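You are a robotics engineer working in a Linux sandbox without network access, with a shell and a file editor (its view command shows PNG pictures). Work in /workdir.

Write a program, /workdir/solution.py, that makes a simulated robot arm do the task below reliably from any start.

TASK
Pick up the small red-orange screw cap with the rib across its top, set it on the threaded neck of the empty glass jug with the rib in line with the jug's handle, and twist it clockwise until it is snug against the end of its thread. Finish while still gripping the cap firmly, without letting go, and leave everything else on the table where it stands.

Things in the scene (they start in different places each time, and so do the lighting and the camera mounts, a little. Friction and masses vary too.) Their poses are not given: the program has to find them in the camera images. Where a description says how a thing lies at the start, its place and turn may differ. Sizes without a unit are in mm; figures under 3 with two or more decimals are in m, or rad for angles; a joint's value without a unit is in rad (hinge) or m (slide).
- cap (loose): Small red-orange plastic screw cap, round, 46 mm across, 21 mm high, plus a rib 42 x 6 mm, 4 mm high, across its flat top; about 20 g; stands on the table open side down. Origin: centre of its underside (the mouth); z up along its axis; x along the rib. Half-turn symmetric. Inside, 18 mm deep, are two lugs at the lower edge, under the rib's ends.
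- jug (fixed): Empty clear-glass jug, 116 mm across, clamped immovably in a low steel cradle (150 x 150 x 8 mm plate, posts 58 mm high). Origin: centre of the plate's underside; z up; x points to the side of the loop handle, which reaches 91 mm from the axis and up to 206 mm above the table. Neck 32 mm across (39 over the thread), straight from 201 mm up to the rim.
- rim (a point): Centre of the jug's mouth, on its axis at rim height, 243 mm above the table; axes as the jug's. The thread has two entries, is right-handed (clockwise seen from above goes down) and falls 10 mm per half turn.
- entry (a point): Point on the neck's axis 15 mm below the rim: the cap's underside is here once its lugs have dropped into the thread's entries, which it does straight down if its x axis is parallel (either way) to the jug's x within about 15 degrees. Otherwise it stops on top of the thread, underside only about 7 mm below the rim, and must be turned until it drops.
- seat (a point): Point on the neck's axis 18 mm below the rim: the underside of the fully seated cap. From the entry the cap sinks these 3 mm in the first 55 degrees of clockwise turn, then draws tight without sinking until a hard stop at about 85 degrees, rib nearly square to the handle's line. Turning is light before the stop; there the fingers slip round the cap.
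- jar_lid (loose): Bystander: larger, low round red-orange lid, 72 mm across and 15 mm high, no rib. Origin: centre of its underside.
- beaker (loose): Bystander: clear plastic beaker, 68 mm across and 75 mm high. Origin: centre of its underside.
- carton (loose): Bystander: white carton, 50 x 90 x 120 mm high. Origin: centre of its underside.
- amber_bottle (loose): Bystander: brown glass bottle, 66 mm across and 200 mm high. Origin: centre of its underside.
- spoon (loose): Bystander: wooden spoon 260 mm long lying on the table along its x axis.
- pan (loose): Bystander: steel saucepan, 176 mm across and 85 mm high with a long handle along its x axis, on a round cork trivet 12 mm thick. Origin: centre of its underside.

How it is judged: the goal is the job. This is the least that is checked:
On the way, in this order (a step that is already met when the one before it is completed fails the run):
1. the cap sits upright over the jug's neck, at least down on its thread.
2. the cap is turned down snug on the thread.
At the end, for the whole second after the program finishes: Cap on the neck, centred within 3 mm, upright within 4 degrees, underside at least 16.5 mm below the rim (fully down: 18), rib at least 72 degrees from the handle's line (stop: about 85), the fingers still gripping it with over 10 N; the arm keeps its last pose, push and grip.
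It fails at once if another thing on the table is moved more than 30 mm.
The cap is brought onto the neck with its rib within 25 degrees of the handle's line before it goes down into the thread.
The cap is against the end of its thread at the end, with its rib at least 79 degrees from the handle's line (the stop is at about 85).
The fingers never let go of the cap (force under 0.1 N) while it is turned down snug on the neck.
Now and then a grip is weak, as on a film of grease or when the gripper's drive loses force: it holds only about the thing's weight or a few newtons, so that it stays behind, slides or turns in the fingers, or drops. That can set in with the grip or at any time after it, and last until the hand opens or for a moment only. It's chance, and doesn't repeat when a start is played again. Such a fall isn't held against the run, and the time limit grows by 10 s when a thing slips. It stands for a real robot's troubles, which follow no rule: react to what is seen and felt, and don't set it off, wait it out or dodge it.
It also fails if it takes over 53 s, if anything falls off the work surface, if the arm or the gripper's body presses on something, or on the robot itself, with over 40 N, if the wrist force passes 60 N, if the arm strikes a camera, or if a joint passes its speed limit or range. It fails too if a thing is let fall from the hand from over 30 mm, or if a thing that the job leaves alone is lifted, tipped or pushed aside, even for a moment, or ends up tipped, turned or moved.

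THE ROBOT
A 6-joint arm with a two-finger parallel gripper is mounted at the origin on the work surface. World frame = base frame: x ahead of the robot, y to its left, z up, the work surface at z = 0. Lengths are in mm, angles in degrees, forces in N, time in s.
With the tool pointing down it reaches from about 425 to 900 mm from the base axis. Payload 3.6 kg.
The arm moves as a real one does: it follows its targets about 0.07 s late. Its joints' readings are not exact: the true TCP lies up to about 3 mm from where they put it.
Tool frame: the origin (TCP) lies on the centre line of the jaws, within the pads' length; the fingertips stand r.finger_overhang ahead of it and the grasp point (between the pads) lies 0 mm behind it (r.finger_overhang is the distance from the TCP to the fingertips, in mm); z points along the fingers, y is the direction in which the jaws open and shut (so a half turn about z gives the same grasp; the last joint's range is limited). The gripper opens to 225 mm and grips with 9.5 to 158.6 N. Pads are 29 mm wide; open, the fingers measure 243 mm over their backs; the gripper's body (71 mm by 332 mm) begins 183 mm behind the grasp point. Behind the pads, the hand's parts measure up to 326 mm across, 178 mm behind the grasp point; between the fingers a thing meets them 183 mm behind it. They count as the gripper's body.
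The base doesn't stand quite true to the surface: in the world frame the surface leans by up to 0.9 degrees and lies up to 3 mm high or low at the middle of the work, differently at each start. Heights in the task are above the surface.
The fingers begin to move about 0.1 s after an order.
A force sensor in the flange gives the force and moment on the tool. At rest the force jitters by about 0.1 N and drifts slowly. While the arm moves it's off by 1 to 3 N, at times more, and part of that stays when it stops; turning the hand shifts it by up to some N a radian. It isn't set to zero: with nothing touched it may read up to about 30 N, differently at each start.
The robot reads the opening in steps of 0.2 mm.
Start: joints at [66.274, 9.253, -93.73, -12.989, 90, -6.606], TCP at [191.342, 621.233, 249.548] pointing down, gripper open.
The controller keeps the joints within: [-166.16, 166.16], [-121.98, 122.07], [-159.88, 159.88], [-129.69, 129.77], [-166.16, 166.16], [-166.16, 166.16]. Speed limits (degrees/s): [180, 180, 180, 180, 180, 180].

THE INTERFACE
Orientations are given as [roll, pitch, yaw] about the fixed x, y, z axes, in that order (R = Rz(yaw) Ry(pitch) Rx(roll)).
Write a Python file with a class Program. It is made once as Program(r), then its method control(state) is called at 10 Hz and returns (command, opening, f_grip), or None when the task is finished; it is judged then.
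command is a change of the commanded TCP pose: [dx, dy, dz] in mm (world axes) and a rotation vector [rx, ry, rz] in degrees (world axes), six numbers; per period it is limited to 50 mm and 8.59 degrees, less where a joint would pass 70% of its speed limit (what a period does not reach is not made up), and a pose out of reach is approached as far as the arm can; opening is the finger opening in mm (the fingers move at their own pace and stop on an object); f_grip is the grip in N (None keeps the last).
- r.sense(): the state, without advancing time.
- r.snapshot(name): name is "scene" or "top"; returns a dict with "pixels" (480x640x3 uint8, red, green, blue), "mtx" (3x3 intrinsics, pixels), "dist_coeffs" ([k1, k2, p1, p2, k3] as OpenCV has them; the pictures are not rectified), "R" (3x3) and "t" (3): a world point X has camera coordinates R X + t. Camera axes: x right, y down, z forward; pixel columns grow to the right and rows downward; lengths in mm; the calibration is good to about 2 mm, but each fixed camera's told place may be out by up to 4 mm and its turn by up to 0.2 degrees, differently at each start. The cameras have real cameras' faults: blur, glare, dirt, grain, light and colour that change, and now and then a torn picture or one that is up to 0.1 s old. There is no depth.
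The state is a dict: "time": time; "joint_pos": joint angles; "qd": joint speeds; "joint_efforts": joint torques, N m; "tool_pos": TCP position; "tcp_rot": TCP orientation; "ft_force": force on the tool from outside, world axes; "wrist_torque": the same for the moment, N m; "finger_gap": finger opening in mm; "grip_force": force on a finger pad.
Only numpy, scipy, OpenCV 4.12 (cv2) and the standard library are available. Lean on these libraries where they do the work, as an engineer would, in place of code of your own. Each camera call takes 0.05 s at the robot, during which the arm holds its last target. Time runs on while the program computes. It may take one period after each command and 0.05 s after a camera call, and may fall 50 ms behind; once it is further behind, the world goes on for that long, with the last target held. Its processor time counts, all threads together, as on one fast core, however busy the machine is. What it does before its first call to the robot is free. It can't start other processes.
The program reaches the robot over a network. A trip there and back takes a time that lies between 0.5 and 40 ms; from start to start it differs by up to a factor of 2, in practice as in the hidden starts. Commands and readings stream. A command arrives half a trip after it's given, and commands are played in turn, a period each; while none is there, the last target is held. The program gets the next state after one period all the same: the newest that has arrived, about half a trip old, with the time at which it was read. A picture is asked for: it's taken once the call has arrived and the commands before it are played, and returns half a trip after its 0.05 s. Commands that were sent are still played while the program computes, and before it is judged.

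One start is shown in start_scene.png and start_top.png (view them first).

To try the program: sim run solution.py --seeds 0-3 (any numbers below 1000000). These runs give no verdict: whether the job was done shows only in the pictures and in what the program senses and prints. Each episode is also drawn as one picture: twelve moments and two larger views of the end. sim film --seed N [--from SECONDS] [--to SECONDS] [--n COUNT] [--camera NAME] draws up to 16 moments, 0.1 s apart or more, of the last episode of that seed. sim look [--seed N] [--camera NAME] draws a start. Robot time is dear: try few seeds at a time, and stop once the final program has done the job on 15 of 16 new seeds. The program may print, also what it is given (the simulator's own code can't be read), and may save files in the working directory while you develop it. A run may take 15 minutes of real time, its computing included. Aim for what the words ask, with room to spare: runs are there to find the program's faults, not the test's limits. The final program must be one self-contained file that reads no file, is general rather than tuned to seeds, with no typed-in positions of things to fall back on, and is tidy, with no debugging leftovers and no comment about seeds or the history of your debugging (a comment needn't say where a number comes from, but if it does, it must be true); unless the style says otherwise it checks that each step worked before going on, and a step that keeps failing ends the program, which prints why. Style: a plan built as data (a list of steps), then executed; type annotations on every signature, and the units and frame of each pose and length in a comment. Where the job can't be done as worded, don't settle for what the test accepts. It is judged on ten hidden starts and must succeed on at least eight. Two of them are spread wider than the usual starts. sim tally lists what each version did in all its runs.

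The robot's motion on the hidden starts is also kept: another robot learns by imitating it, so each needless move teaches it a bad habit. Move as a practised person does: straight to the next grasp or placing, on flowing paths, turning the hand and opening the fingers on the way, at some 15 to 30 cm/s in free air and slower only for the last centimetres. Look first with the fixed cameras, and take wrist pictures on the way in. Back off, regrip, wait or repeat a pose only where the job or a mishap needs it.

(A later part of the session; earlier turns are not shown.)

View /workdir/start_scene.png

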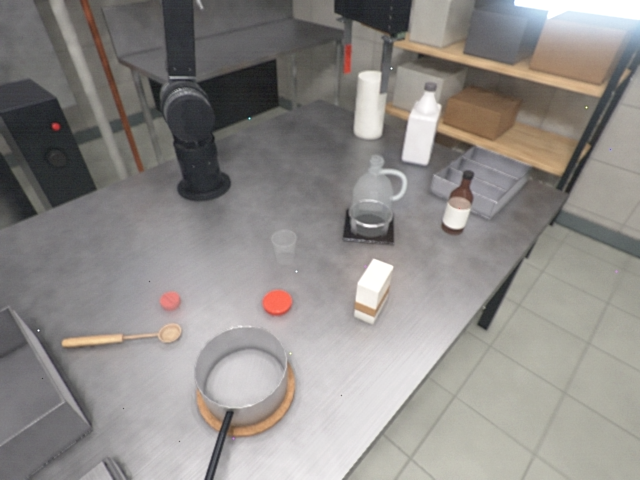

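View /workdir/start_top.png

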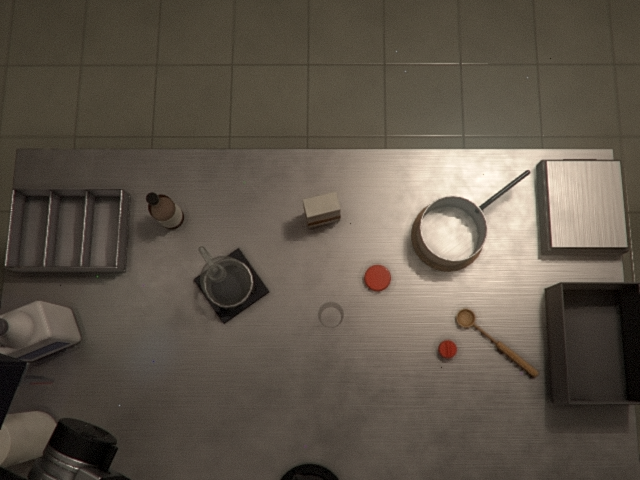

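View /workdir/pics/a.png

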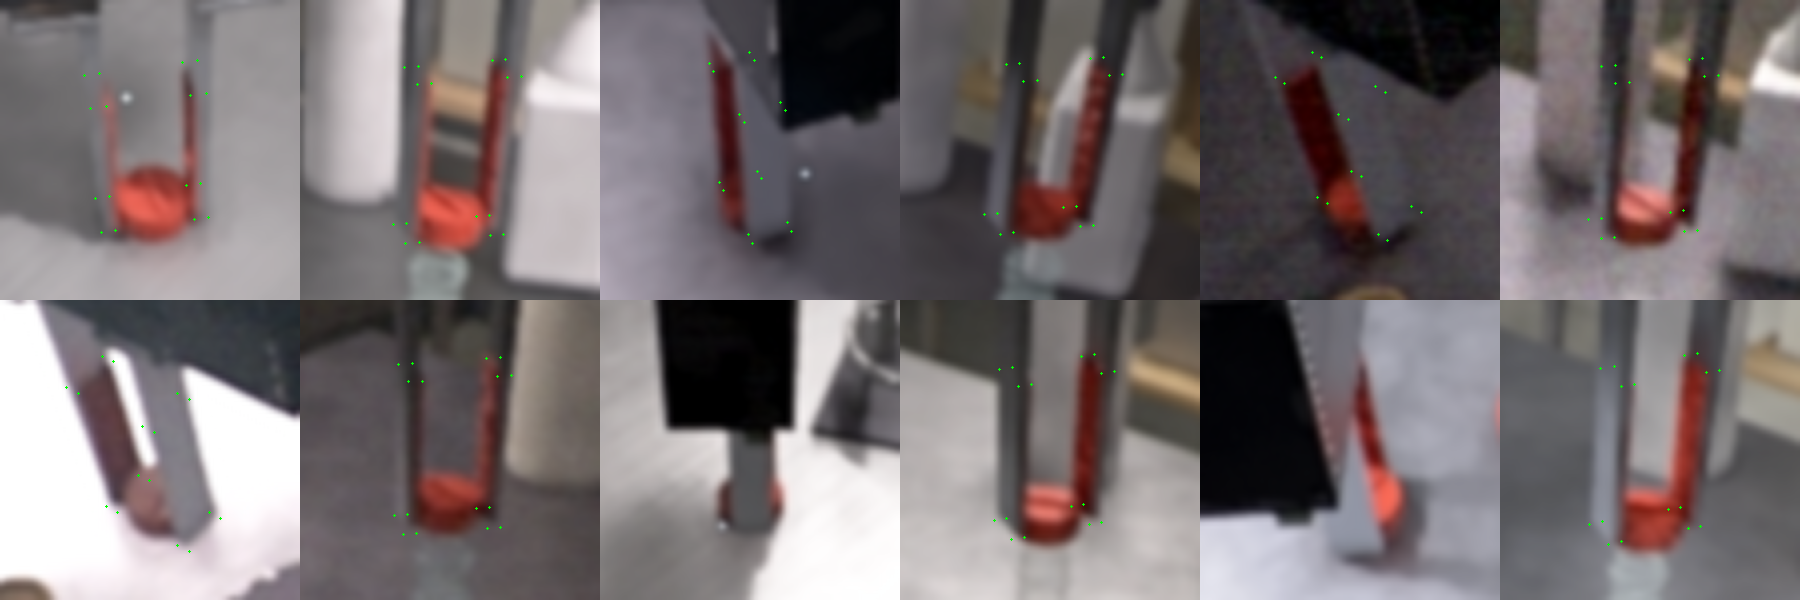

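```bash
cd /workdir; cat > k.py <<'E'
import pickle,glob,numpy as np
from scipy import optimize
np.set_printoptions(suppress=True,linewidth=200,precision=2)
Q=[];P=[]
for f in glob.glob('data/r*.pkl'):
    for l in pickle.load(open(f,'rb'))['log']: Q.append(np.radians(l[1]['joint_pos']));P.append(l[1]['tool_pos'])
Q=np.array(Q);P=np.array(P)
def basis(q):
    a=q[...,1]; b=a-q[...,2]; c=b+q[...,3]; return a,b,c
a,b,c=basis(Q); r=P[:,0]*np.cos(Q[:,0])+P[:,1]*np.sin(Q[:,0]); t=-P[:,0]*np.sin(Q[:,0])+P[:,1]*np.cos(Q[:,0])
A=np.vstack([np.stack([a*0+1,a*0,np.sin(a),np.cos(a),np.sin(b),np.cos(b),np.sin(c),np.cos(c)],1),np.stack([a*0,a*0+1,np.cos(a),-np.sin(a),np.cos(b),-np.sin(b),np.cos(c),-np.sin(c)],1)])
A=A[:,1:]
x,res,*_=np.linalg.lstsq(A,np.r_[r,P[:,2]],rcond=None); print(x,np.sqrt(res/len(A)), np.polyfit(Q[:,4]-np.pi/2,t,1))
def fk(q):
    a,b,c=basis(q); r=x[1]*np.sin(a)+x[2]*np.cos(a)+x[3]*np.sin(b)+x[4]*np.cos(b)+x[5]*np.sin(c)+x[6]*np.cos(c)
    z=x[0]+x[1]*np.cos(a)-x[2]*np.sin(a)+x[3]*np.cos(b)-x[4]*np.sin(b)+x[5]*np.cos(c)-x[6]*np.sin(c); return np.array([r,z,c])
import sys
d=pickle.load(open('data/r22170_68900.pkl','rb'))
for l in d['log']:
    s=l[1]
    if 10.6<s['time']:
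        q=np.radians(s['joint_pos']); p=l[3]; rr=np.sqrt(p[0]**2+p[1]**2-75**2)
        qc=optimize.fsolve(lambda y:fk(np.r_[0,y])-[rr,p[2],np.pi/2],q[1:4])
        print(f"{s['time']:.1f}",'cmd',np.degrees(qc),'meas',s['joint_pos'][1:5],'F',l[4][:3].round(0),s['joint_efforts'][:5].round(1))
E
python3 k.py
```

```text
[279.9  429.4    0.   344.54  -0.   240.9  376.78] [0.] [376.78  74.79]
10.6 cmd [  -4.38 -108.3   -13.92] meas [  -4.48 -108.06  -13.69   89.83] F [5. 0. 1.] [-11.9  -8.3  22.5 -15.9  -0. ]
10.7 cmd [  -4.34 -108.38  -14.04] meas [  -4.44 -108.15  -13.82   89.83] F [5. 1. 1.] [-12.1  -7.9  22.2 -15.9   0.3]
10.8 cmd [  -4.29 -108.46  -14.16] meas [  -4.39 -108.24  -13.94   89.83] F [5. 3. 1.] [-12.1  -8.   22.  -15.7   0.5]
10.9 cmd [  -4.24 -108.53  -14.29] meas [  -4.35 -108.32  -14.06   89.84] F [4. 4. 1.] [-11.7  -8.1  22.3 -16.    0.5]
11.0 cmd [  -4.23 -108.55  -14.32] meas [  -4.3  -108.4   -14.17   89.84] F [2. 3. 5.] [-11.   -6.6  21.4 -16.    0.6]
11.1 cmd [  -4.24 -108.54  -14.3 ] meas [  -4.29 -108.44  -14.28   89.83] F [-2.  0. 11.] [-10.2  -3.5  19.9 -16.    0.8]
11.2 cmd [  -4.24 -108.47  -14.23] meas [  -4.28 -108.45  -14.32   89.83] F [-2.  0. 11.] [-10.2  -3.6  19.9 -15.9   0.7]
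11.3 cmd [  -4.23 -108.48  -14.25] meas [  -4.26 -108.49  -14.31   89.83] F [1. 3. 0.] [-11.1  -9.6  24.9 -14.8   0.9]
11.4 cmd [  -4.23 -108.5   -14.27] meas [  -4.24 -108.49  -14.31   89.83] F [1. 2. 1.] [-12.5  -8.7  26.8 -13.4   1.1]
11.5 cmd [  -4.23 -108.55  -14.32] meas [  -4.23 -108.49  -14.31   89.83] F [ 0. -0.  1.] [-14.2  -8.9  26.  -13.7   1.1]
11.6 cmd [  -4.24 -108.6   -14.37] meas [  -4.22 -108.49  -14.31   89.83] F [-1.  0.  0.] [-16.   -8.9  24.1 -14.4   1.1]
11.7 cmd [  -4.24 -108.65  -14.41] meas [  -4.22 -108.49  -14.31   89.83] F [0. 1. 1.] [-12.8  -8.7  23.2 -15.6   1. ]
11.8 cmd [  -4.25 -108.72  -14.47] meas [  -4.22 -108.56  -14.31   89.83] F [-1.  0. -0.] [-13.   -8.7  25.  -16.6   1. ]
11.9 cmd [  -4.28 -108.81  -14.53] meas [  -4.22 -108.61  -14.31   89.83] F [1. 2. 1.] [-13.2  -9.4  24.2 -17.8   0.9]
12.0 cmd [  -4.3 -108.9  -14.6] meas [  -4.22 -108.66  -14.35   89.83] F [-1.  0.  1.] [-13.1 -11.3  24.1 -17.6   1. ]
12.1 cmd [  -4.32 -108.98  -14.66] meas [  -4.22 -108.73  -14.41   89.83] F [-1.  2.  4.] [-13.  -13.5  23.1 -17.3   1. ]
12.2 cmd [  -4.34 -109.06  -14.73] meas [  -4.22 -108.79  -14.49   89.83] F [-1.  1.  5.] [-13.  -15.7  22.2 -16.9   1. ]
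12.3 cmd [  -4.35 -109.12  -14.77] meas [  -4.22 -108.86  -14.56   89.83] F [-3.  3.  8.] [-13.6 -17.3  21.3 -16.6   1. ]
12.4 cmd [  -4.39 -109.13  -14.75] meas [  -4.22 -108.92  -14.61   89.83] F [-4.  3. 10.] [-14.2 -18.5  20.8 -16.6   1. ]
12.5 cmd [  -4.43 -109.13  -14.7 ] meas [  -4.22 -108.95  -14.64   89.84] F [-6.  4. 12.] [-14.4 -21.2  20.3 -16.5   1. ]
12.6 cmd [  -4.5  -109.12  -14.63] meas [  -4.22 -108.96  -14.64   89.87] F [-10.   3.  16.] [-13.8 -25.6  20.5 -15.5   0.6]
12.7 cmd [  -4.59 -109.12  -14.53] meas [  -4.22 -108.96  -14.63   89.9 ] F [-17.   2.  19.] [-12.5 -32.   21.3 -13.8   0.3]
12.8 cmd [  -4.7  -109.12  -14.42] meas [  -4.23 -108.97  -14.63   89.92] F [-22.   2.  23.] [-10.7 -41.5  22.1 -11.4   0.2]
12.9 cmd [  -4.8 -109.1  -14.3] meas [  -4.23 -108.97  -14.63   89.93] F [-26.   1.  26.] [ -8.8 -53.5  22.5  -8.4   0.1]
13.0 cmd [  -4.82 -109.13  -14.32] meas [  -4.26 -108.99  -14.61   89.93] F [-12.   4.  10.] [ -7.  -57.9  24.2  -6.2   0.2]
13.1 cmd [  -4.78 -109.17  -14.39] meas [  -4.29 -108.99  -14.57   89.92] F [-4.  2.  2.] [ -5.6 -62.5  23.9  -5.1   0.2]
13.2 cmd [  -4.72 -109.19  -14.48] meas [  -4.34 -108.99  -14.52   89.92] F [-2.  2.  1.] [ -4.6 -61.7  22.3  -5.3   0.2]
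13.3 cmd [  -4.66 -109.22  -14.57] meas [  -4.34 -109.02  -14.52   89.92] F [-3.  3.  5.] [ -5.3 -56.2  22.7  -7.2   0.2]
13.4 cmd [  -4.62 -109.24  -14.61] meas [  -4.34 -109.03  -14.52   89.93] F [-6.  5.  9.] [ -6.2 -48.9  21.5  -9.6   0.2]
13.5 cmd [  -4.62 -109.23  -14.61] meas [  -4.35 -109.03  -14.52   89.93] F [-8.  6. 13.] [ -6.5 -43.9  20.4 -11.7   0.3]
13.6 cmd [  -4.63 -109.22  -14.59] meas [  -4.35 -109.03  -14.52   89.94] F [-8.  6. 14.] [ -6.1 -42.5  20.4 -12.4   0.1]
13.7 cmd [  -4.66 -109.21  -14.55] meas [  -4.35 -109.03  -14.52   89.95] F [-11.   5.  15.] [ -5.2 -43.3  21.1 -12.1   0.1]
13.8 cmd [  -4.74 -109.21  -14.47] meas [  -4.35 -109.03  -14.52   89.95] F [-18.   3.  20.] [ -4.2 -46.2  21.9 -11.3   0.1]
13.9 cmd [  -4.84 -109.2   -14.36] meas [  -4.35 -109.03  -14.51   89.95] F [-26.   1.  25.] [ -3.3 -53.5  22.2  -9.7   0.1]
14.0 cmd [  -4.9  -109.24  -14.35] meas [  -4.38 -109.06  -14.51   89.95] F [-16.   4.  12.] [ -2.7 -56.4  24.8  -7.2   0.1]
14.1 cmd [  -4.89 -109.29  -14.4 ] meas [  -4.42 -109.09  -14.52   89.94] F [-7.  4.  4.] [ -2.5 -61.1  25.6  -5.2   0.1]
14.2 cmd [  -4.83 -109.34  -14.51] meas [  -4.46 -109.12  -14.52   89.94] F [ 1.  4. -3.] [ -1.3 -64.6  25.4  -3.7   0.2]
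14.3 cmd [  -4.72 -109.37  -14.65] meas [  -4.52 -109.16  -14.52   89.94] F [ 9.  6. -8.] [ -0.4 -65.9  25.   -3.5   0.2]
14.4 cmd [  -4.63 -109.37  -14.75] meas [  -4.52 -109.17  -14.53   89.94] F [ 7.  5. -2.] [ -1.7 -56.3  22.8  -6.9   0.2]
14.5 cmd [  -4.55 -109.36  -14.8 ] meas [  -4.52 -109.18  -14.53   89.94] F [ 6.  5. -0.] [ -2.9 -44.3  21.9 -10.3   0.3]
14.6 cmd [  -4.55 -109.36  -14.8 ] meas [  -4.52 -109.18  -14.53   89.94] F [5. 5. 1.] [ -3.7 -35.6  22.4 -12.6   0.2]
```

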